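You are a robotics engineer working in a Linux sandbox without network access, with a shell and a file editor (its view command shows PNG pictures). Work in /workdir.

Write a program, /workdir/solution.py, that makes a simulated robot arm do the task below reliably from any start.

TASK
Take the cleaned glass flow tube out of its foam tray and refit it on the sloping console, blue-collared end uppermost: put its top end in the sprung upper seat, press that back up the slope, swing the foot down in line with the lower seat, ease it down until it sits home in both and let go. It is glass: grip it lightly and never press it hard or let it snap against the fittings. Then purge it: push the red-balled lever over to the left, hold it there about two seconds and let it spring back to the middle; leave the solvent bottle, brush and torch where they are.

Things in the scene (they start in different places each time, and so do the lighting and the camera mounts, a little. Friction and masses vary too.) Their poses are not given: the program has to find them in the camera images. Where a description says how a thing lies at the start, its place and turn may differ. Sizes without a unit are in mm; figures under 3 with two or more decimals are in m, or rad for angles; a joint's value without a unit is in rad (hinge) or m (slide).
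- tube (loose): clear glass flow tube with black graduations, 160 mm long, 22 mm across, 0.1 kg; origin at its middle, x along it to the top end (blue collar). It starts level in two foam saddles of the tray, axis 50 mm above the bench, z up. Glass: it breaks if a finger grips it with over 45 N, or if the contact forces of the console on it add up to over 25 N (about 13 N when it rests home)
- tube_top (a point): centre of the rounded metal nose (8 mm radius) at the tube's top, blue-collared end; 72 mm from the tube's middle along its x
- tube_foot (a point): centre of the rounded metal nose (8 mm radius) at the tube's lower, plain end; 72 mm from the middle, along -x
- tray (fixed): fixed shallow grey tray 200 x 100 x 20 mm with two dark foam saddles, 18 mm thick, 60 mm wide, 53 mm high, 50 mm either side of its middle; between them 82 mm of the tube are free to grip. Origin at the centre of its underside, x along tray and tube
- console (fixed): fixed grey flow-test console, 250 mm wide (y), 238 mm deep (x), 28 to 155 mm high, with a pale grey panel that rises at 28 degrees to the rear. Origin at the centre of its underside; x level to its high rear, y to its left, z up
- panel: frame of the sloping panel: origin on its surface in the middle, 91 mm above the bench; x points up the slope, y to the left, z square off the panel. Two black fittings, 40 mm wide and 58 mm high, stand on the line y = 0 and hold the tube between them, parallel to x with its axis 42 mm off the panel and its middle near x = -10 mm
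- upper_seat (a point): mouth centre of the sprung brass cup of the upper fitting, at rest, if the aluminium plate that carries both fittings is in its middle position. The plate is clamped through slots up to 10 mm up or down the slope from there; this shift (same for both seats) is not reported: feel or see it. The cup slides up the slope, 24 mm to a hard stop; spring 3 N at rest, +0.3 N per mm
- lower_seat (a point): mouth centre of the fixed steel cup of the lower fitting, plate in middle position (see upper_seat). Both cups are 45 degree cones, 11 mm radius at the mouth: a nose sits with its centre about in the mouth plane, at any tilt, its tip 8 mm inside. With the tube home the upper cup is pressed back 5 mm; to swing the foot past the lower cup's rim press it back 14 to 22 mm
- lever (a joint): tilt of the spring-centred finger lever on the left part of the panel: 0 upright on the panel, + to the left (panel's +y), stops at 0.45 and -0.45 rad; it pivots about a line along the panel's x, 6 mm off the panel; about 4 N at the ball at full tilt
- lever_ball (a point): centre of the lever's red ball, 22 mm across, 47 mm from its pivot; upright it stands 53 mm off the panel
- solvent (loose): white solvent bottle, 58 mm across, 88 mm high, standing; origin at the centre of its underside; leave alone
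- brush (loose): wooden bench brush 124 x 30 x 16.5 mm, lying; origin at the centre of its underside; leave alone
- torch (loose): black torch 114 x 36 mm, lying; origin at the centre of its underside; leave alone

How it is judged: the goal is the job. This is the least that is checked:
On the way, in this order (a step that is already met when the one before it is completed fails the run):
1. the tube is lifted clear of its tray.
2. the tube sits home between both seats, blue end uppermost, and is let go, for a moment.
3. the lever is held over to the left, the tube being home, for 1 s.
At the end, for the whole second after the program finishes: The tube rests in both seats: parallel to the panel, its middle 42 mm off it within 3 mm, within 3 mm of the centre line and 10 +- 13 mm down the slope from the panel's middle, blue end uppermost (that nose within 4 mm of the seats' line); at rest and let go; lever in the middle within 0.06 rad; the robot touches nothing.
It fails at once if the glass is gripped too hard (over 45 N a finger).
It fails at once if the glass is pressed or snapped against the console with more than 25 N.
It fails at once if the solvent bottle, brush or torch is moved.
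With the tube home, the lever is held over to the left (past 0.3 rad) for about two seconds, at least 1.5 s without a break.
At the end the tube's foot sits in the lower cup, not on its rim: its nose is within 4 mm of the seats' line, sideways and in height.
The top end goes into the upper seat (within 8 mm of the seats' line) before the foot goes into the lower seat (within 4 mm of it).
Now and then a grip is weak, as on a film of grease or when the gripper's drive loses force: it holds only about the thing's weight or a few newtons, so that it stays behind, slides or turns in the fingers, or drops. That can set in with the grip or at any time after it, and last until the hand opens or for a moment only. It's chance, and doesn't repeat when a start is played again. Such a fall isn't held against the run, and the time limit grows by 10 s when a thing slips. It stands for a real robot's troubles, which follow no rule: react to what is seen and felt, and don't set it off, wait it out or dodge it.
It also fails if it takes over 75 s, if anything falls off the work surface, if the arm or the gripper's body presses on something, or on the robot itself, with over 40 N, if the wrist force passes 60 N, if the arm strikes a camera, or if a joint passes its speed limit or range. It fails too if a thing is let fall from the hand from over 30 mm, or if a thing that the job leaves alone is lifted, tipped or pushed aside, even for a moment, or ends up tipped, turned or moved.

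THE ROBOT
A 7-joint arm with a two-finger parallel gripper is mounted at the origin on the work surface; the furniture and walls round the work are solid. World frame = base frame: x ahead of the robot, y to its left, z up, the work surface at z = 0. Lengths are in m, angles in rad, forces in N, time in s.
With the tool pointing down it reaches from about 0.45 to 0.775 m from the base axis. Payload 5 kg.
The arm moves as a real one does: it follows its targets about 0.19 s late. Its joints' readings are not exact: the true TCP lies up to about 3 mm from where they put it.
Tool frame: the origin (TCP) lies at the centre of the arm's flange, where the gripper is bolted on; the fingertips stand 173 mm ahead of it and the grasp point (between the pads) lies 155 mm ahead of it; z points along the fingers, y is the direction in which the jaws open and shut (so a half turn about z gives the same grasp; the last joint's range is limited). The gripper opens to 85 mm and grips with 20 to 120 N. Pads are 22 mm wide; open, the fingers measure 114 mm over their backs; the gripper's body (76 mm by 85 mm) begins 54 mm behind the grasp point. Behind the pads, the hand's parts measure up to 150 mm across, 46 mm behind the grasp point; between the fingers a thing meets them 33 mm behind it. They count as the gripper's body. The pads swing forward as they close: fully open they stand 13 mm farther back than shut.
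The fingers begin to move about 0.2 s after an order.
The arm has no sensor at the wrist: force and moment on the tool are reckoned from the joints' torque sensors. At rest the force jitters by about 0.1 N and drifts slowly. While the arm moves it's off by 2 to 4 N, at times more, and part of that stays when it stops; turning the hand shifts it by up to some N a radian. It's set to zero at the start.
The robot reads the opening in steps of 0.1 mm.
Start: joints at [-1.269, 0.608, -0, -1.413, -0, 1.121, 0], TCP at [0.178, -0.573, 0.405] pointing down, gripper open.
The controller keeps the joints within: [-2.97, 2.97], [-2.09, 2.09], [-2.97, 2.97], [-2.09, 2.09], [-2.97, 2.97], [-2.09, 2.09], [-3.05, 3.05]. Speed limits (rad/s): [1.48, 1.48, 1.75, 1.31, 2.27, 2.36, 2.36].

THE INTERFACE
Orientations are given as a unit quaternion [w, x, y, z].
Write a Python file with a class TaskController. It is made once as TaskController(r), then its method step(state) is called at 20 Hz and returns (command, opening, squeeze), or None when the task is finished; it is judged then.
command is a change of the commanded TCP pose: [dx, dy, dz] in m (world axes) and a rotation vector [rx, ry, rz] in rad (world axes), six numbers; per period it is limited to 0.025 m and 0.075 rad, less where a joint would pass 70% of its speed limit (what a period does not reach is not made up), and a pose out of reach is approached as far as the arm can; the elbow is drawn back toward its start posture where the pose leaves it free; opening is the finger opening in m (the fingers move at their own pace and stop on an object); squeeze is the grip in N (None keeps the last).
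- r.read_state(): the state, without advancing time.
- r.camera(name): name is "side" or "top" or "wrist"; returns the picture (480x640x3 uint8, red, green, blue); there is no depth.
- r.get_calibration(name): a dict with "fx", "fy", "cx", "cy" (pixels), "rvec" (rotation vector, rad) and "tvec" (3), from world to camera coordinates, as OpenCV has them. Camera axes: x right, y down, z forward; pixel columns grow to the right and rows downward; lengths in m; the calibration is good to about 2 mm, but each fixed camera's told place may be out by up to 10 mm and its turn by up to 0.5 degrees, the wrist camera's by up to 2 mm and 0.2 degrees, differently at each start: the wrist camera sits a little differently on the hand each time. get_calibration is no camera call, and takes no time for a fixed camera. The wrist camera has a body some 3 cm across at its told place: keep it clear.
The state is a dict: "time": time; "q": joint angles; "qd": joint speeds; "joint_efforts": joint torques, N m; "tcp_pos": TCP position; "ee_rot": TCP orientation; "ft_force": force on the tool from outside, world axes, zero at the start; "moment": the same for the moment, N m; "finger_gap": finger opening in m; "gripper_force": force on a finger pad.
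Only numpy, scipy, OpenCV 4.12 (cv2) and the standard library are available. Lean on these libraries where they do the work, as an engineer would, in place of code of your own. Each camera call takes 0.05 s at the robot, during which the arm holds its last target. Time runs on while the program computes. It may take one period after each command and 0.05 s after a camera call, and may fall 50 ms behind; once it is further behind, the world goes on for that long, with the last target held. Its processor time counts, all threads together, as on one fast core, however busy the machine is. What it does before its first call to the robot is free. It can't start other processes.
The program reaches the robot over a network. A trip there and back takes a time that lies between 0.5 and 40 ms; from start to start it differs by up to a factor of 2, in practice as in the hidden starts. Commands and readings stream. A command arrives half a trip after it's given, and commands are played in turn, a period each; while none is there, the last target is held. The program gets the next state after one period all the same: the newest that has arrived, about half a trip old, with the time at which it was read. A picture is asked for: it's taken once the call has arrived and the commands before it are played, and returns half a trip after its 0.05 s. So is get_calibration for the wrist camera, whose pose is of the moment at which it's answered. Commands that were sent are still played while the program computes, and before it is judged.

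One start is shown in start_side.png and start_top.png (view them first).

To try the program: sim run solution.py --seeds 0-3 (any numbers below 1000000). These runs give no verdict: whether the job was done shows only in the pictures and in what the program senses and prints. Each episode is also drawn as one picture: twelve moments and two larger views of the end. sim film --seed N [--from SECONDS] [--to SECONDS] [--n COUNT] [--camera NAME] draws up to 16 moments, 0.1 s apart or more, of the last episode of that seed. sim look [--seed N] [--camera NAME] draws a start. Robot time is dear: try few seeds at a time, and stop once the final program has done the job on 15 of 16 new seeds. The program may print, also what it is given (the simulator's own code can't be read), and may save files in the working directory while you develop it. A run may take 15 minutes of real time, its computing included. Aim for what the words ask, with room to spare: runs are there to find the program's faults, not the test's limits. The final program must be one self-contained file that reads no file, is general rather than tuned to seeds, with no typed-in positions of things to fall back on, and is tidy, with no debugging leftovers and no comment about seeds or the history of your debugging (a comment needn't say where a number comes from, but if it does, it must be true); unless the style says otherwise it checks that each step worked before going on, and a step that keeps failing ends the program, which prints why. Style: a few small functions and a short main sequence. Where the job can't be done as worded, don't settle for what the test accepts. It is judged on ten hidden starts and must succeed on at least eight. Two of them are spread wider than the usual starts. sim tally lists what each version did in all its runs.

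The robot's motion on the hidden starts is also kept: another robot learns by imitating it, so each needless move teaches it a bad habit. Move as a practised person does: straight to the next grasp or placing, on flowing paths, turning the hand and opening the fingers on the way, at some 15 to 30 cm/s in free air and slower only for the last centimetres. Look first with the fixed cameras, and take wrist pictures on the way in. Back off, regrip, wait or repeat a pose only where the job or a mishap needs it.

View /workdir/start_side.png

View /workdir/start_top.png

```bash
cd /workdir; ls -la; sim --help; nproc; python3 -c "import cv2,scipy,numpy;print(cv2.__version__,scipy.__version__,numpy.__version__)"
```

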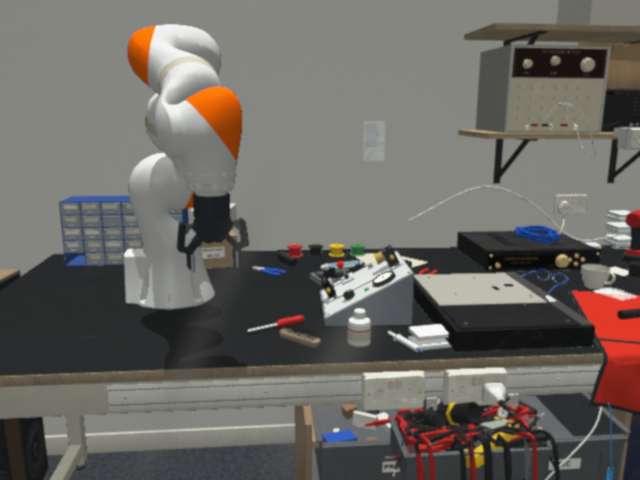

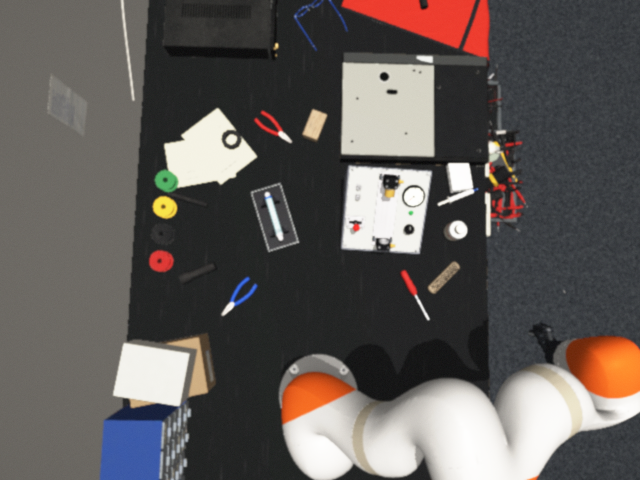

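```text
total 752
drwxr-xr-x  3 agent agent   4096 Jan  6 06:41 .
drwxr-xr-x 23 root  root    4096 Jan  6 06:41 ..
drwxr-xr-x  2 agent agent   4096 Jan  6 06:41 pics
-rw-r--r--  1 agent agent 333967 Jan  1  1970 start_side.png
-rw-r--r--  1 agent agent 417891 Jan  1  1970 start_top.png
usage: sim [-h] {run,look,film,tally} ...

positional arguments:
  {run,look,film,tally}

options:
  -h, --help            show this help message and exit
4
4.12.0 1.16.1 2.3.5
```

```bash
cd /workdir; sim run --help; sim look --help; sim film --help; sim tally; ls pics
cat > probe.py <<'E'
import numpy as np, cv2, pickle, time
class TaskController:
    def __init__(s,r):
        s.r=r
    def step(s,st):
        print(st)
        d={}
        for n in ("top","side","wrist"):
            c=s.r.get_calibration(n); im=s.r.camera(n); d[n]=(im,c)
            R=cv2.Rodrigues(np.array(c['rvec'],float))[0]
            print(n,c,-R.T@np.array(c['tvec']),R)
        import os
        i=0
        while os.path.exists(f'data/s{i}.pkl'): i+=1
        pickle.dump((d,st),open(f'data/s{i}.pkl','wb'))
        return None
E
mkdir -p data; sim run probe.py --seeds 0; ls data pics
```

```text
usage: sim run [-h] [--seeds SEEDS] [--film] program

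positional arguments:
  program

options:
  -h, --help     show this help message and exit
  --seeds SEEDS
  --film
usage: sim look [-h] [--seed SEED] [--camera CAMERA]

options:
  -h, --help       show this help message and exit
  --seed SEED
  --camera CAMERA
usage: sim film [-h] [--seed SEED] [--from START] [--to STOP] [--n N]
                [--camera CAMERA]

options:
  -h, --help       show this help message and exit
  --seed SEED
  --from START
  --to STOP
  --n N
  --camera CAMERA
no runs yet
seed 0: ran (1.52 s)
  peaks (forces smoothed over 0.04 s; joint_speed as a share of its limit): {'wrist_N': 0.03, 'joint_speed': 0.0}
  printed:
    {'time': 0.0, 'q': array([-1.26900317e+00,  6.07798366e-01,  6.11901525e-06, -1.41319851e+00,
            7.88233307e-08,  1.12059272e+00,  6.16034060e-06]), 'qd': array([-0.00108071, -0.00010122, -0.00059273,  0.00026152,  0.00025924,
            0.00138529,  0.00014511]), 'joint_efforts': array([-3.92654563e-03, -5.83122748e+01, -5.01848669e-01,  2.38601075e+01,
           -6.32263749e-01,  1.52851219e-02,  3.44533771e-03]), 'tcp_pos': array([ 0.17833949, -0.57287278,  0.40472261]), 'ee_rot': array([-5.28205082e-07,  8.05366899e-01, -5.92776651e-01,  2.28966890e-06]), 'ft_force': array([0., 0., 0.]), 'moment': array([-0.00343764, -0.00222359, -0.00517076]), 'gripper_force': 0.0, 'finger_gap': 0.0854}
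    top {'fx': 476.54036501662586, 'fy': 476.54036501662586, 'cx': 321.1771902654755, 'cy': 232.15052010046134, 'rvec': array([ 2.16677038, -2.1670014 ,  0.11797717]), 'tvec': array([0.03762858, 0.50459222, 1.45141194])} [0.34617473 0.03969309 1.49706825] [[-1.82980719e-04 -9.99998973e-01  1.42131815e-03]
     [-9.94242809e-01  2.96323077e-05 -1.07150526e-01]
     [ 1.07150374e-01 -1.43274183e-03 -9.94241794e-01]]
    side {'fx': 583.5011136940649, 'fy': 583.5011136940649, 'cx': 325.7507668281382, 'cy': 252.1714308011242, 'rvec': array([ 1.81007026, -0.12374318,  0.0601357 ]), 'tvec': array([-0.46614804,  0.14297517,  1.83502109])} [ 0.27364223 -1.79073208  0.56871509] [[ 0.99286535 -0.11656665 -0.02511184]
     [-0.05228249 -0.23629491 -0.97027381]
     [ 0.10716776  0.96466416 -0.24070342]]
    wrist {'fx': 476.98151051553674, 'fy': 476.98151051553674, 'cx': 326.7445284765486, 'cy': 238.85094789528642, 'rvec': array([-0.45906057,  3.02188341,  0.47962362]), 'tvec': array([-4.15277823e-04,  5.29476989e-01,  5.66103553e-01])} [ 0.20142522 -0.64819644  0.37428403] [[-9.54861162e-01 -2.97051973e-01  5.35337622e-04]
     [-2.82287879e-01  9.07960748e-01  3.09710888e-01]
     [-9.24862960e-02  2.95579779e-01 -9.50830626e-01]]
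1 run
data:
s0.pkl

pics:
```

```bash
cd /workdir; for s in 1 2 3 4 5 6 7 8; do sim look --seed $s --camera top; done; sim look --seed 0 --camera wrist; ls pics . ; sim tally
```

```text
picture: /workdir/pics/look_1.png
picture: /workdir/pics/look_2.png
picture: /workdir/pics/look_3.png
picture: /workdir/pics/look_4.png
picture: /workdir/pics/look_5.png
picture: /workdir/pics/look_6.png
picture: /workdir/pics/look_7.png
picture: /workdir/pics/look_8.png
picture: /workdir/pics/look_9.png
.:
data
pics
probe.py
start_side.png
start_top.png

pics:
look_1.png
look_2.png
look_3.png
look_4.png
look_5.png
look_6.png
look_7.png
look_8.png
look_9.png
version 1, probe.py: 1 runs, on seeds 0; peak wrist force 0 N, highest fall 0 mm, largest shift of a thing to be left alone 0 mm
The program as it stands hasn't run.
```

```bash
cd /workdir; python3 -c "
import cv2,numpy as np
ims=[cv2.imread(f'pics/look_{i}.png') for i in range(1,10)]
print([i.shape for i in ims])
c=[cv2.resize(i[100:340,180:520],None,fx=1.8,fy=1.8,interpolation=cv2.INTER_CUBIC) for i in ims[:8]]
c.append(cv2.resize(ims[8],c[0].shape[1::-1]))
cv2.imwrite('m.png',np.vstack([np.hstack(c[i:i+3]) for i in (0,3,6)]))
i=cv2.imread('start_top.png');cv2.imwrite('m2.png',cv2.resize(i[140:290,230:480],None,fx=6,fy=6,interpolation=cv2.INTER_CUBIC))
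"
```

View /workdir/m.png

View /workdir/m2.png

```text
[(480, 640, 3), (480, 640, 3), (480, 640, 3), (480, 640, 3), (480, 640, 3), (480, 640, 3), (480, 640, 3), (480, 640, 3), (480, 640, 3)]
```

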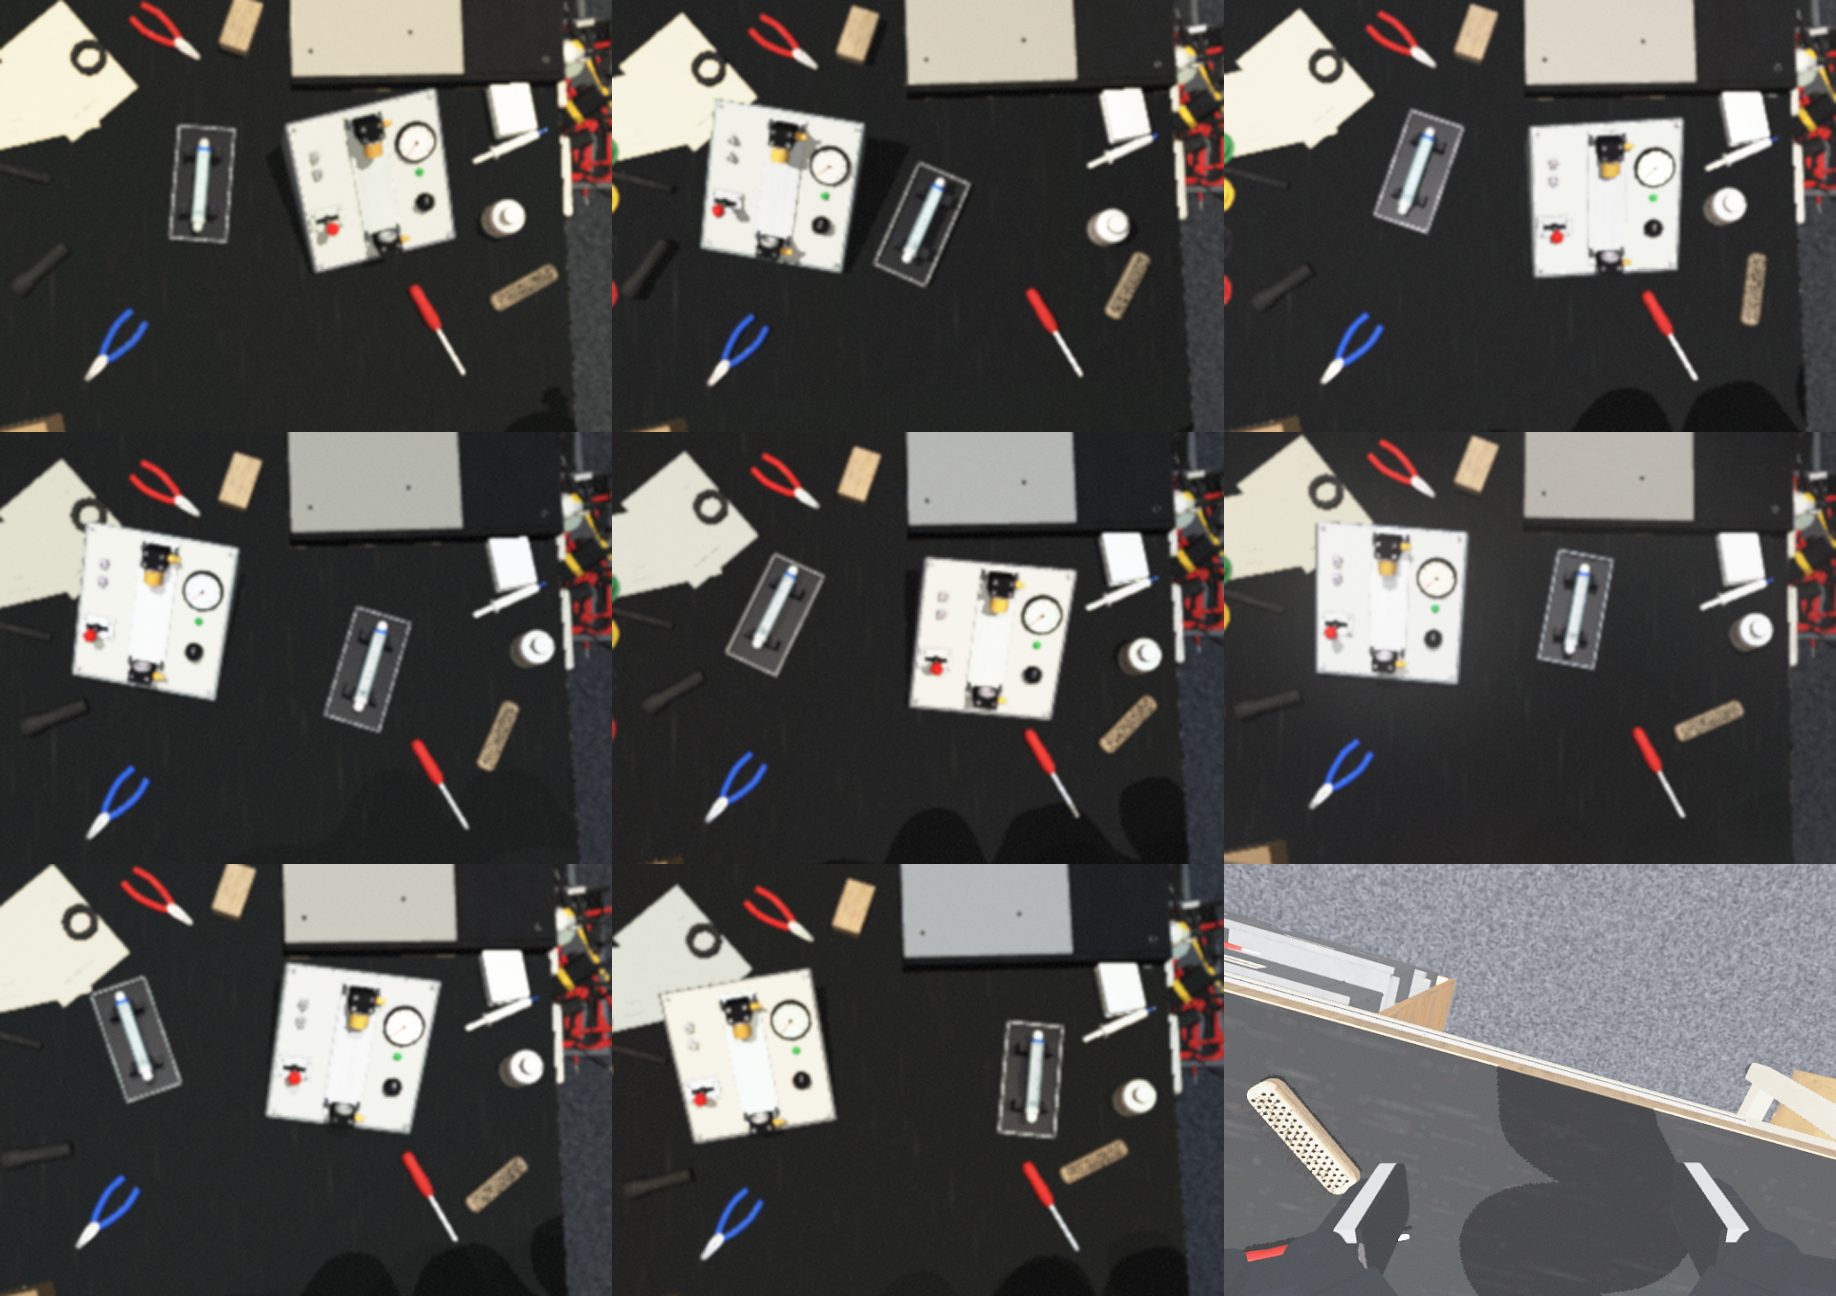

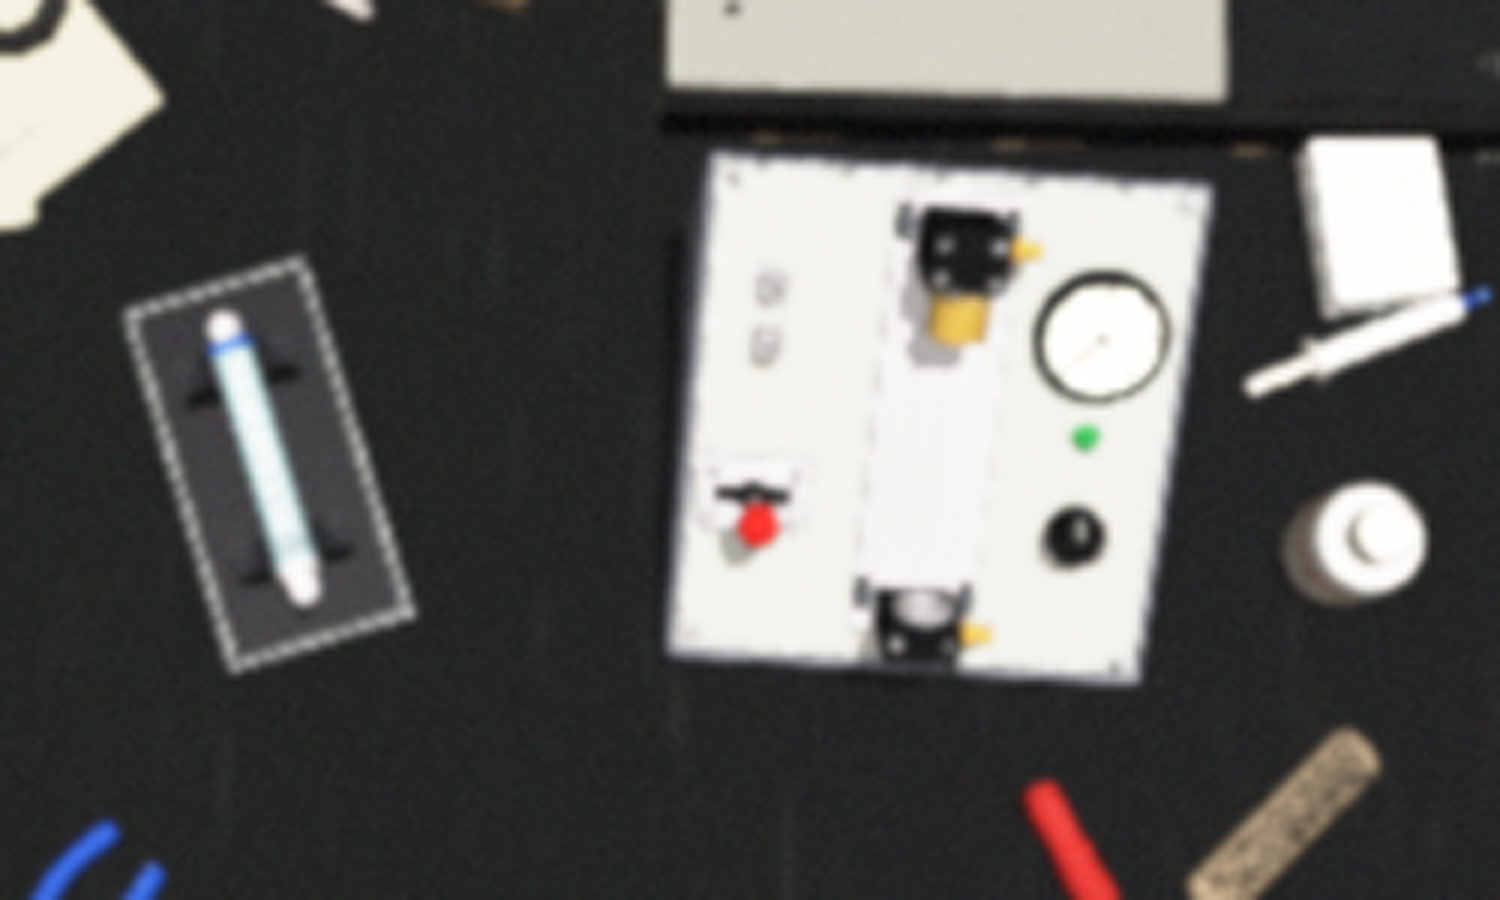

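```bash
cd /workdir; cat > probe.py <<'E'
import numpy as np, cv2, pickle, time
from scipy.spatial.transform import Rotation as Rot
def back(c,uv,z):
    R=cv2.Rodrigues(np.array(c['rvec'],float))[0]; o=-R.T@c['tvec']
    d=R.T@np.array([(uv[0]-c['cx'])/c['fx'],(uv[1]-c['cy'])/c['fy'],1]); return o+d*(z-o[2])/d[2]
DOWN=Rot.from_rotvec([np.pi,0,0])
class TaskController:
    def __init__(s,r):
        s.r=r; s.g=s.main(); s.log=[]; s.pics=[]
    def step(s,st):
        s.st=st; s.log.append(dict(st,cp=getattr(s,'p',None)))
        return next(s.g,None)
    def pic(s,tag):
        a=s.r.read_state(); im=s.r.camera('wrist'); b=s.r.read_state(); c=s.r.get_calibration('wrist'); d=s.r.read_state()
        s.pics.append(dict(tag=tag,im=im,cal=c,a=a,b=b,d=d)); print(tag,a['time'],b['time'],d['time'])
    def go(s,g,R,T,pics=(),wait=10):
        p1=g-R.apply([0,0,.155]); p0,R0=s.p,s.R; n=int(T*20); rv=(R*R0.inv()).as_rotvec()
        for i in range(1,n+1):
            u=i/n;u=u*u*(3-2*u); p=p0+(p1-p0)*u; Rn=Rot.from_rotvec(rv*u)*R0
            c=np.r_[p-s.p,(Rn*s.R.inv()).as_rotvec()]; s.p,s.R=p,Rn
            yield c,.05,20
            if i in pics: s.pic('mov')
        for i in range(wait): yield np.zeros(6),.05,20
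        print('err',s.st['tcp_pos']-s.p,s.st['q'].round(2),s.st['ft_force'].round(2))
        s.pic('still')
    def main(s):
        s.p=s.st['tcp_pos'].copy(); s.R=Rot.from_quat(s.st['ee_rot'],scalar_first=True)
        s.pic('start')
        c=s.r.get_calibration('top')
        a=back(c,(267.3,194),.05); b=back(c,(280.6,238.5),.05); t=(a+b)/2; ty=np.arctan2(*(a-b)[1::-1])
        l=back(c,(341.3,249),.035); r=back(c,(420,254),.035); cy=np.arctan2(*(l-r)[1::-1])-np.pi/2
        C=Rot.from_euler('z',cy); o=(l+r)/2+C.apply([.119,0,0]); o[2]=.091
        P=C*Rot.from_euler('y',-28,degrees=True); print(t,ty,o,cy)
        Rt=Rot.from_euler('z',ty)*DOWN
        yield from s.go(o+P.apply([0,0,.25]),P*DOWN,3.5)
        yield from s.go(o+P.apply([-.02,0,.14]),P*DOWN,1.2,pics=(12,))
        yield from s.go(o+P.apply([-.03,0,.09]),P*DOWN,1)
        yield from s.go(o+P.apply([-.05,0,.12]),P*Rot.from_euler('y',25,degrees=True)*DOWN,1.2)
        yield from s.go(o+P.apply([-.0,.08,.14]),P*DOWN,1.2,pics=(12,))
        yield from s.go(o+P.apply([-.0,-.08,.14]),P*DOWN,1.2,pics=(12,))
        yield from s.go(o+P.apply([-.0,0,.16]),P*Rot.from_euler('y',-15,degrees=True)*DOWN,1.2)
        yield from s.go(o+P.apply([-.03,0,.17]),C*Rot.from_euler('z',150,degrees=True)*DOWN,3.5)
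        yield from s.go(t+[0,0,.2],Rt,3.5)
        yield from s.go(t+[0,0,.1],Rt,1,pics=(10,))
        yield from s.go(t+[0,0,.05],Rt,1)
        pickle.dump((s.pics,s.log),open('data/p0.pkl','wb'))
E
sim run probe.py --seeds 0; python3 -c "
import pickle,cv2,numpy as np
from scipy.spatial.transform import Rotation as Rot
P,L=pickle.load(open('data/p0.pkl','rb'))
for i,p in enumerate(P):
    cv2.imwrite(f'data/p0_{i}.png',p['im'][...,::-1])
    c=p['cal'];R=cv2.Rodrigues(np.array(c['rvec'],float))[0]; o=-R.T@c['tvec']
    for k in ('b','d') if p['tag']=='mov' else 'd':
        s=p[k];Q=Rot.from_quat(s['ee_rot'],scalar_first=True)
        print(i,p['tag'],k,(Q.inv().apply(o-s['tcp_pos'])*1000).round(2),(Q.inv()*Rot.from_matrix(R.T)).as_euler('xyz',degrees=True).round(3))
S=[p['im'][...,::-1] for p in P if p['tag']=='still'];S.append(P[2]['im'][...,::-1])
cv2.imwrite('m.png',np.vstack([np.hstack(S[i:i+3]) for i in (0,3,6,9)]))
"
```

View /workdir/m.png

```text
seed 0: stopped at 25.77 s: the force at the wrist passed 60 N (25.77 s)
  peaks (forces smoothed over 0.04 s; joint_speed as a share of its limit): {'wrist_N': 62.77, 'joint_speed': 0.47}
  printed:
    start 0.0 0.0583 0.075
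    [0.55149102 0.18244629 0.05      ] 0.2973926515667269 [ 0.56269562 -0.15267801  0.091     ] -0.06366718972073082
    err [ 0.00952651 -0.00609011  0.00616653] [-0.84  0.04  0.44 -2.09  0.26  0.57 -0.54] [-5.21 -1.51 -3.07]
    still 4.075 4.15 4.1667
    mov 4.7667 4.8333 4.85
    err [ 0.0182226  -0.0097988   0.01075172] [-0.71  0.33  0.37 -2.09  0.1   0.29 -0.41] [-3.94 -1.74 -2.77]
    still 5.95 6.0167 6.0333
    err [ 0.01823215 -0.00979765  0.01072558] [-0.64  0.45  0.31 -2.08  0.09  0.18 -0.41] [-3.52 -0.99 -2.56]
    still 7.5333 7.6083 7.625
    err [ 0.0182293  -0.00979728  0.01064905] [-0.39  0.48  0.08 -1.82 -0.04  0.81 -0.23] [-5.91 -2.41 -0.41]
    still 9.325 9.3917 9.4083
    mov 10.0083 10.075 10.0917
    err [ 0.01826688 -0.00985676  0.01066249] [-0.3   0.29  0.14 -2.09  0.06  0.3  -0.17] [-5.   -1.33 -3.48]
    still 11.1917 11.2667 11.2833
    mov 11.8833 11.95 11.9667
    err [ 0.01826089 -0.00968695  0.01067957] [-0.81  0.39  0.32 -1.95  0.25  0.4  -0.68] [-2.7  -0.96 -1.78]
    still 13.0667 13.1333 13.15
    err [ 0.05861372 -0.03070396  0.02430068] [-1.    0.37  0.65 -2.09  0.46  0.1  -0.84] [-4.17 -2.44 -4.01]
    still 14.85 14.925 14.9417
    err [ 0.05864017 -0.0306507   0.02426703] [-0.68  0.52  0.5  -1.62 -0.32  1.04 -2.64] [ 0.46 -6.96 -0.64]
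    still 18.9417 19.0083 19.025
    err [ 0.05863509 -0.03070291  0.02431553] [ 0.28  0.66 -0.07 -1.26  0.06  1.27 -0.09] [-4.85 -2.97 -1.1 ]
    still 23.025 23.0917 23.1167
    mov 23.6167 23.6833 23.7
    err [ 0.05864219 -0.0306763   0.02441315] [ 0.26  0.77 -0.03 -1.35  0.04  1.07 -0.08] [-6.48 -2.42  0.88]
    still 24.7 24.7667 24.7833
seed 0 drawn, picture: /workdir/pics/film_2_0.png
1 run
Traceback (most recent call last):
  File "<string>", line 4, in <module>
    P,L=pickle.load(open('data/p0.pkl','rb'))
                    ~~~~^^^^^^^^^^^^^^^^^^^^
FileNotFoundError: [Errno 2] No such file or directory: 'data/p0.pkl'
```

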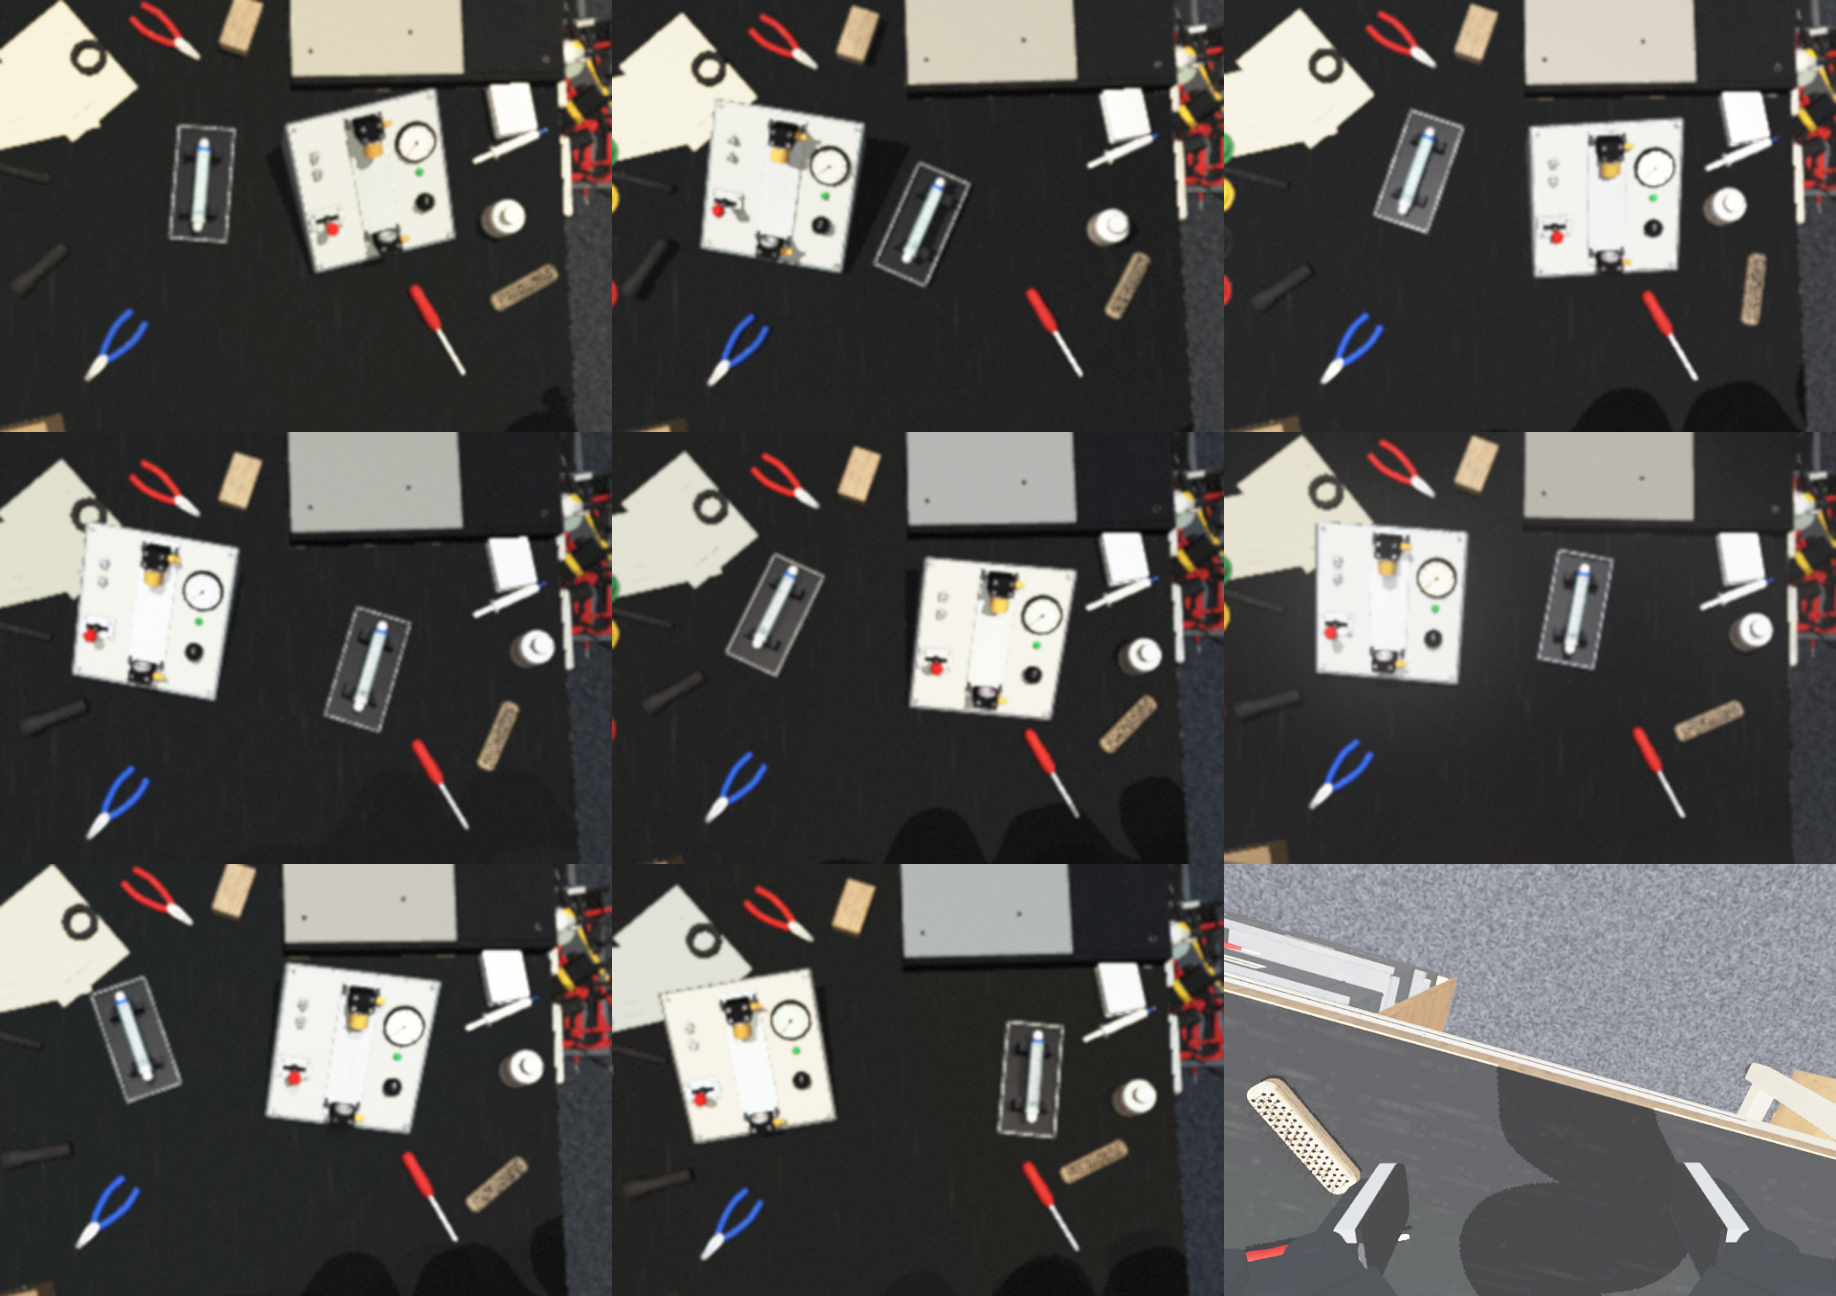

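View /workdir/pics/film_2_0.png

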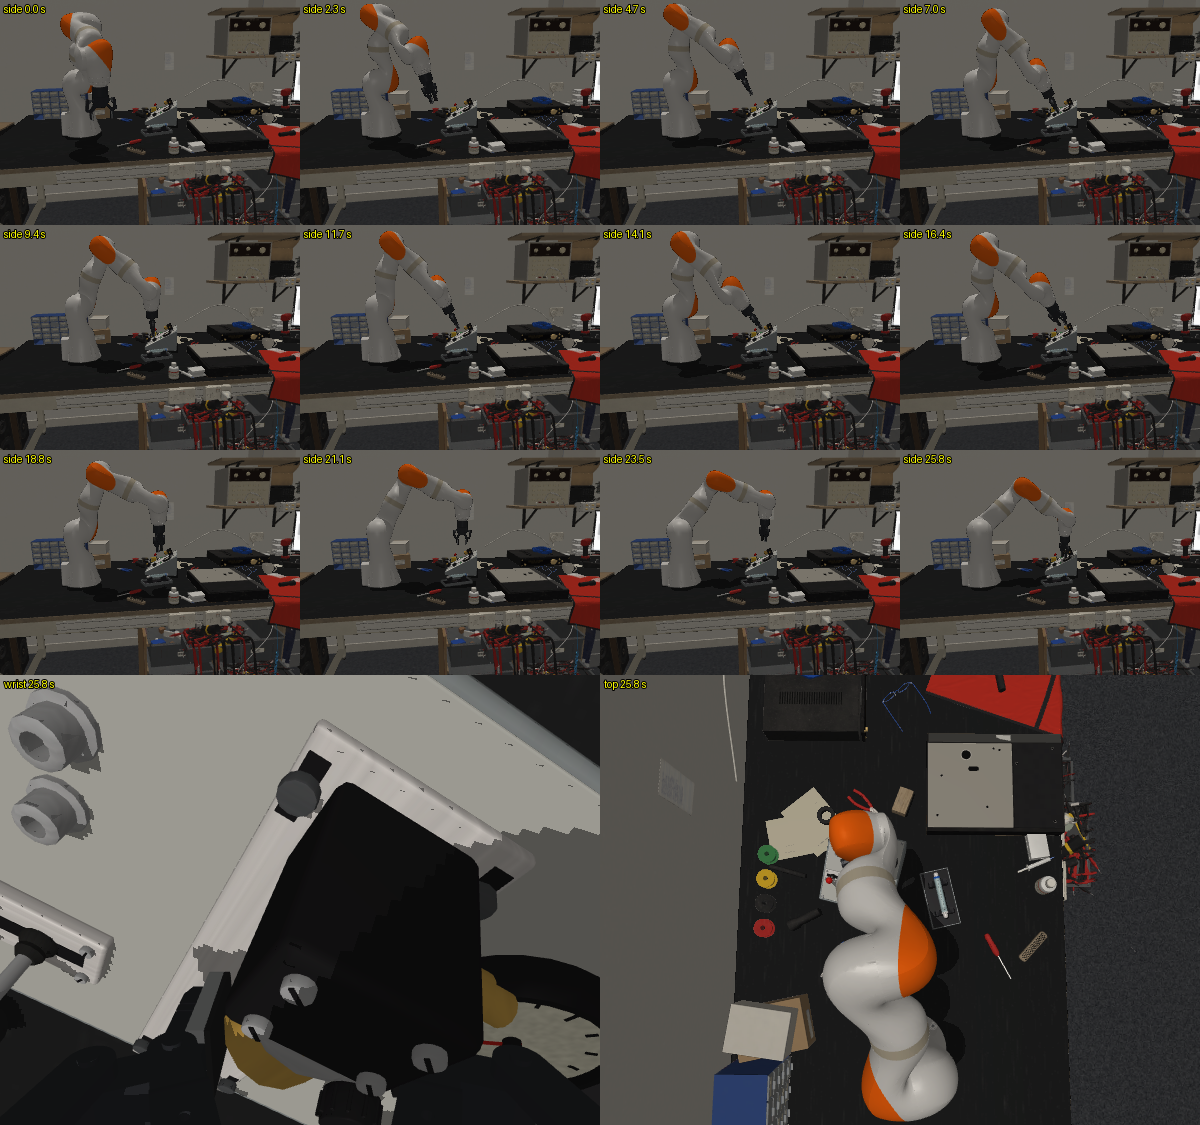

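```bash
cd /workdir; cat > t1.py <<'E'
import pickle,cv2,numpy as np
from scipy.spatial.transform import Rotation as Rot
from scipy.optimize import least_squares
d,st=pickle.load(open('data/s0.pkl','rb')); im,c=d['top']
cv2.imwrite('m2.png',cv2.resize(im[140:290,200:450,::-1],None,fx=6,fy=6,interpolation=cv2.INTER_CUBIC))
K=np.array([[c['fx'],0,c['cx']],[0,c['fy'],c['cy']],[0,0,1]])
R=cv2.Rodrigues(c['rvec'])[0];o=-R.T@c['tvec']
px=lambda u,v:np.array([230+(u+.5)/6-.5,140+(v+.5)/6-.5])
cor=np.array([px(712,152),px(1214,186),px(1140,684),px(666,655)])
M=np.array([[.135,.125,0],[.135,-.125,0],[-.135,-.125,0],[-.135,.125,0]])
def fr(p): return Rot.from_euler('z',p[2])*Rot.from_euler('y',-28,degrees=True),np.array([p[0],p[1],.091])
def f(p):
    Q,t=fr(p);return (cv2.projectPoints(Q.apply(M)+t,c['rvec'],c['tvec'],K,None)[0][:,0]-cor).ravel()
s=least_squares(f,[.55,-.15,0]);print(s.x,s.fun)
Q,t=fr(s.x)
for n,uv,h in [('ball',(757,525),.053),('lamp',(1085,438),.006),('gauge',(1102,337),.015),('knob',(1073,537),.015),('brass',(958,320),.042)]:
    u=px(*uv);dd=Q.inv().apply(R.T@np.linalg.inv(K)@np.r_[u,1]);oo=Q.inv().apply(o-t);print(n,(oo+dd*(h-oo[2])/dd[2]).round(4))
for i in range(1,9):
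    a=cv2.imread(f'pics/look_{i}.png')[...,::-1].astype(int)
    for nm,v in (('g',a[...,1]-np.maximum(a[...,0],a[...,2])),('b',a[...,2]-a[...,0]),('r',a[...,0]-np.maximum(a[...,1],a[...,2]))):
        n,l,S,C=cv2.connectedComponentsWithStats((v>45).astype(np.uint8))
        print(i,nm,[(tuple(C[k].astype(int).tolist()),int(S[k,4]),int(v[l==k].max())) for k in range(1,n) if 200<C[k,0]<450 and 150<C[k,1]<270])
E
python3 t1.py
```

View /workdir/m2.png

```text
[ 0.56120434 -0.1523606  -0.06723758] [-1.58312402 -1.03567297  1.52198972 -0.96914089  0.94951353  1.32627368
 -0.88534336  0.73427316]
ball [-0.0372  0.0858  0.053 ]
lamp [ 0.0024 -0.0751  0.006 ]
gauge [ 0.0575 -0.0749  0.015 ]
knob [-0.0469 -0.0742  0.015 ]
brass [ 0.0693 -0.0009  0.042 ]
1 g [((412, 195), 16, 107)]
1 b [((292, 182), 19, 117)]
1 r [((393, 168), 4, 53), ((387, 183), 46, 58), ((364, 226), 53, 198), ((403, 232), 4, 54)]
2 g [((297, 208), 15, 97)]
2 b [((360, 203), 19, 111)]
2 r [((285, 175), 2, 51), ((274, 186), 8, 51), ((238, 216), 43, 188), ((276, 239), 1, 46)]
3 g [((418, 209), 16, 107)]
3 b [((292, 175), 21, 111)]
3 r [((391, 193), 4, 47), ((364, 231), 47, 193)]
4 g [((289, 204), 15, 104)]
4 b [((391, 210), 20, 119)]
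4 r [((267, 181), 4, 48), ((229, 212), 50, 197)]
5 g [((415, 217), 14, 109)]
5 b [((278, 179), 18, 113)]
5 r [((391, 195), 8, 51), ((360, 231), 44, 197)]
6 g [((296, 197), 14, 94)]
6 b [((379, 178), 19, 107)]
6 r [((238, 210), 48, 177)]
7 g [((400, 206), 15, 107)]
7 b [((247, 176), 24, 118)]
7 r [((343, 218), 51, 197)]
8 g [((281, 203), 14, 113)]
8 b [((416, 197), 18, 96)]
8 r [((261, 179), 1, 46), ((248, 192), 9, 51), ((254, 192), 16, 54), ((228, 230), 50, 197)]
```

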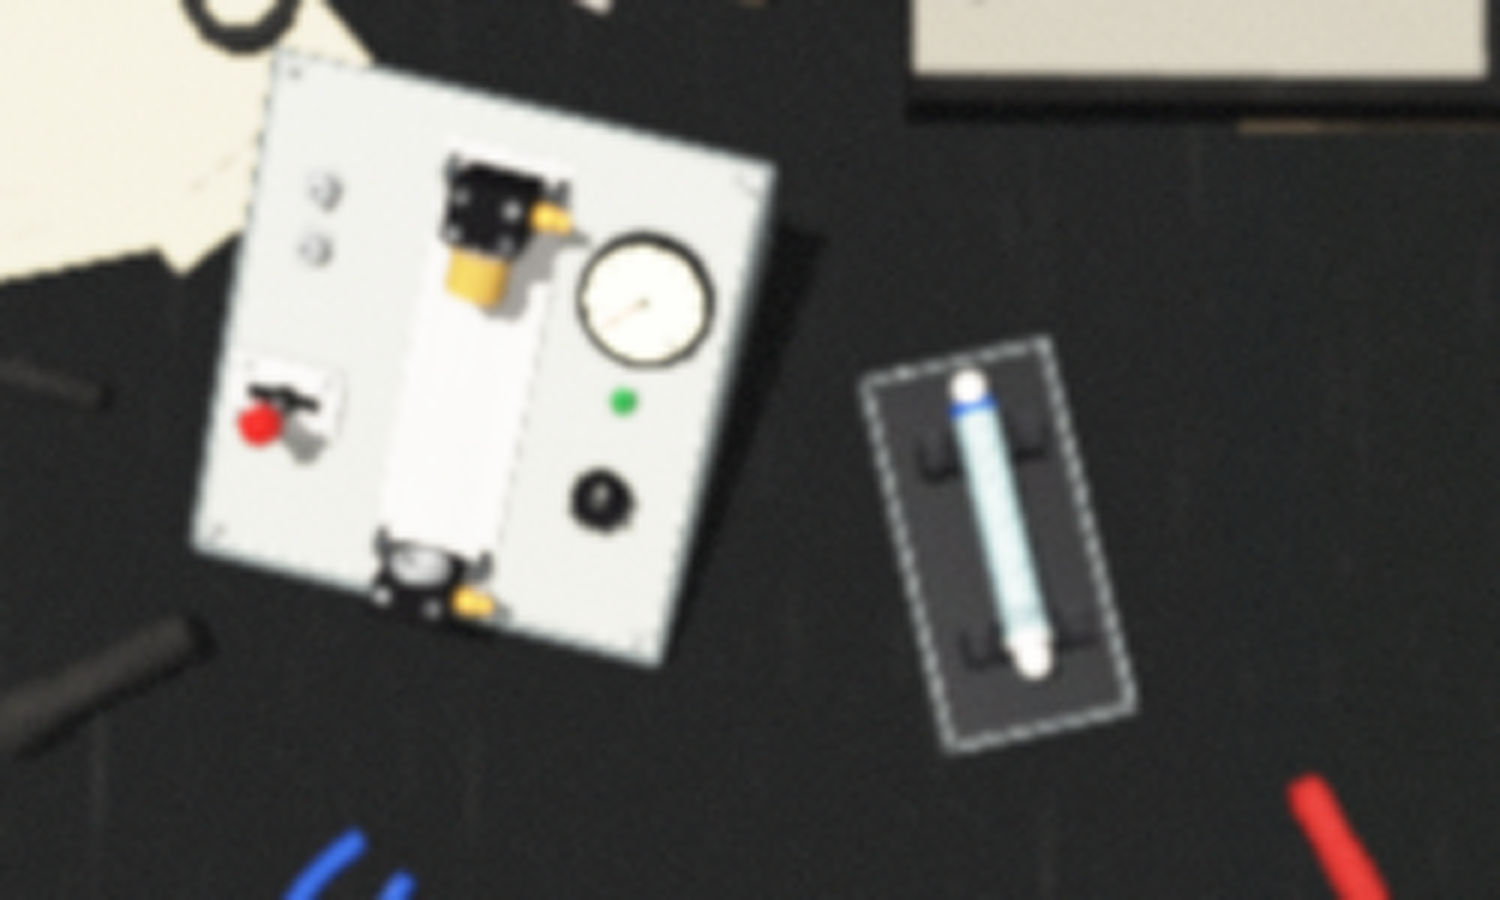

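```bash
cd /workdir; cat > lib.txt <<'E'
import numpy as np, cv2, pickle, time
from scipy.spatial.transform import Rotation as Rot
from scipy.optimize import least_squares
from scipy.ndimage import map_coordinates
DOWN=Rot.from_rotvec([np.pi,0,0])
def back(c,uv,z):
    R=cv2.Rodrigues(np.array(c['rvec'],float))[0]; o=-R.T@c['tvec']
    d=R.T@np.array([(uv[0]-c['cx'])/c['fx'],(uv[1]-c['cy'])/c['fy'],1]); return o+d*(z-o[2])/d[2]
def proj(c,P):
    X=Rot.from_rotvec(c['rvec']).apply(P.reshape(-1,3))+c['tvec']
    return (X[:,:2]/X[:,2:]*[c['fx'],c['fy']]+[c['cx'],c['cy']]).reshape(P.shape[:-1]+(2,))
def blobs(v,lo,hi):
    n,l,S,C=cv2.connectedComponentsWithStats(v.astype(np.uint8)); return [C[k] for k in range(1,n) if lo<=S[k,4]<=hi]
def coarse(im,c):
    r,g,b=im.astype(float).transpose(2,0,1)
    S=Rot.from_euler('y',-28,degrees=True); B=S.apply([-.0372,.0858,.053]);L=S.apply([.0024,-.075,.006]);best=None
    for u in blobs(r-np.maximum(g,b)>90,15,80):
        for v in blobs(g-np.maximum(r,b)>45,6,40):
            a=back(c,u,.091+B[2]);l=back(c,v,.091+L[2]);e=abs(np.hypot(*(a-l)[:2])-np.hypot(*(B-L)[:2]))
            if best is None or e<best[0]:
                y=np.arctan2(*(a-l)[1::-1])-np.arctan2(*(B-L)[1::-1]);best=e,(a+l)/2-Rot.from_euler('z',y).apply((B+L)/2),y
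    bt=None
    for u in blobs(b-r>45,8,50):
        a=back(c,u,.05);an=np.radians(np.arange(0,360,1.));D=np.c_[np.cos(an),np.sin(an),0*an]
        uv=proj(c,a-D[:,None]*np.linspace(.01,.11,15)[:,None]);s=map_coordinates((g+b)/2-r+.1*g,[uv[...,1],uv[...,0]],order=1).mean(1)
        k=s.argmax()
        if bt is None or s[k]>bt[0]: bt=s[k],a-D[k]*.06,an[k]
    print(best,bt)
    return best[1],best[2],bt[1],bt[2]
class Base:
    def __init__(s,r):
        s.r=r; s.g=s.main(); s.log=[]; s.pics=[]; s.op=.05
    def step(s,st):
        s.st=st; s.log.append(dict(st,cp=getattr(s,'p',None)))
        return next(s.g,None)
    def pic(s,tag):
        a=s.r.read_state(); im=s.r.camera('wrist'); b=s.r.read_state(); c=s.r.get_calibration('wrist'); d=s.r.read_state()
        s.pics.append(dict(tag=tag,im=im,cal=c,a=a,b=b,d=d)); print(tag,a['time'],b['time'],d['time'])
    def go(s,g,R,T,pics=(),wait=10):
        print('wristdist',np.linalg.norm(g-R.apply([0,0,.281])-[0,0,.36]))
        p1=g-R.apply([0,0,.155]); p0,R0=s.p,s.R; n=int(T*20); rv=(R*R0.inv()).as_rotvec()
        for i in range(1,n+1):
            u=i/n;u=u*u*(3-2*u); p=p0+(p1-p0)*u; Rn=Rot.from_rotvec(rv*u)*R0
            c=np.r_[p-s.p,(Rn*s.R.inv()).as_rotvec()]; s.p,s.R=p,Rn
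            yield c,s.op,20
            if i in pics: s.pic('mov')
        for i in range(wait): yield np.zeros(6),s.op,20
        print('err',(s.st['tcp_pos']-s.p).round(4),s.st['q'].round(2),s.st['ft_force'].round(2),s.st['finger_gap'],s.st['gripper_force'])
        if np.linalg.norm(s.st['tcp_pos']-s.p)>.003: s.p=s.st['tcp_pos'].copy(); s.R=Rot.from_quat(s.st['ee_rot'],scalar_first=True)
        s.pic('still'); pickle.dump((s.pics,s.log),open(s.out,'wb'))
E
cp lib.txt probe.py; cat >> probe.py <<'E'
class TaskController(Base):
    out='data/p0.pkl'
    def main(s):
        s.p=s.st['tcp_pos'].copy(); s.R=Rot.from_quat(s.st['ee_rot'],scalar_first=True)
        s.pic('start')
        o,cy,t,ty=coarse(s.r.camera('top'),s.r.get_calibration('top'))
        C=Rot.from_euler('z',cy)
        P=C*Rot.from_euler('y',-28,degrees=True)
        Y=lambda d:Rot.from_euler('y',d,degrees=True)
        Rt=Rot.from_euler('z',ty)*DOWN
        yield from s.go(t+[0,0,.2],Rt,2.5)
        yield from s.go(t+[0,0,.1],Rt,1,pics=(10,))
        yield from s.go(t+[0,0,.05],Rt,.7)
        yield from s.go(t+[0,0,.2],Rt*Y(-14),1)
        yield from s.go(o+P.apply([.04,0,.22]),P*Y(14)*DOWN,2)
        yield from s.go(o+P.apply([.02,0,.14]),P*Y(14)*DOWN,1.2,pics=(12,))
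        yield from s.go(o+P.apply([-.02,0,.09]),P*Y(14)*DOWN,1)
        yield from s.go(o+P.apply([-.03,0,.11]),P*Y(28)*DOWN,1)
        yield from s.go(o+P.apply([.03,.08,.15]),P*Y(14)*DOWN,1.2,pics=(12,))
        yield from s.go(o+P.apply([.03,-.08,.15]),P*Y(14)*DOWN,1.2,pics=(12,))
        yield from s.go(o+P.apply([.06,0,.16]),P*Y(0)*DOWN,1.2)
        yield from s.go(o+P.apply([-.05,0,.15]),P*Y(28)*DOWN,1.2)
        yield from s.go(o+P.apply([.03,0,.17]),C*Rot.from_euler('z',150,degrees=True)*DOWN,3)
E
python3 -c "
exec(open('lib.txt').read())
d,st=pickle.load(open('data/s0.pkl','rb')); im,c=d['top']
coarse(im,c)
for i in range(1,9): coarse(cv2.imread(f'pics/look_{i}.png')[...,::-1],c)
"
```

```text
(np.float64(0.0058938744990394976), array([0.59326193, 0.16583038, 0.091     ]), np.float64(-0.2543289638354851)) (np.float64(70.07066167485983), array([-0.10350001,  0.48447002,  0.05      ]), np.float64(5.899212871740834))
(np.float64(0.005790613148487833), array([ 0.58895399, -0.15921365,  0.091     ]), np.float64(0.24879801021538817)) (np.float64(32.355370151900765), array([0.59755984, 0.13420076, 0.05      ]), np.float64(6.161012259539984))
(np.float64(0.003115197098094963), array([0.58195863, 0.18286012, 0.091     ]), np.float64(-0.18176575959388241)) (np.float64(35.05664243223738), array([ 0.537496  , -0.05424523,  0.05      ]), np.float64(5.794493116621174))
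(np.float64(0.0046581074490993635), array([ 0.56032632, -0.1728452 ,  0.091     ]), np.float64(0.05528902822532156)) (np.float64(37.81398020770982), array([0.62174031, 0.14935716, 0.05      ]), np.float64(5.8817595792208905))
(np.float64(0.005971291520778965), array([0.59356675, 0.20727588, 0.091     ]), np.float64(-0.18454850568600478)) (np.float64(31.65475315872502), array([ 0.51028061, -0.1642771 ,  0.05      ]), np.float64(6.073745796940266))
(np.float64(0.0017031422304007726), array([ 0.54752259, -0.16652869,  0.091     ]), np.float64(-0.09324720171475742)) (np.float64(29.106193902056905), array([0.61505676, 0.19897269, 0.05      ]), np.float64(5.759586531581287))
(np.float64(0.0029466421348920413), array([0.60737214, 0.18659224, 0.091     ]), np.float64(-0.08375293178738352)) (np.float64(31.19609915700205), array([ 0.60922898, -0.13592961,  0.05      ]), np.float64(6.178465552059927))
(np.float64(0.005230383169954778), array([ 0.58264345, -0.12087738,  0.091     ]), np.float64(-0.1220934079919016)) (np.float64(35.40510905664711), array([0.62159417, 0.24129113, 0.05      ]), np.float64(0.4188790204786391))
(np.float64(0.002704348010618529), array([0.57146738, 0.23051583, 0.091     ]), np.float64(0.16231213414931767)) (np.float64(29.206661207157758), array([ 0.54847368, -0.25225502,  0.05      ]), np.float64(6.230825429619756))
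```

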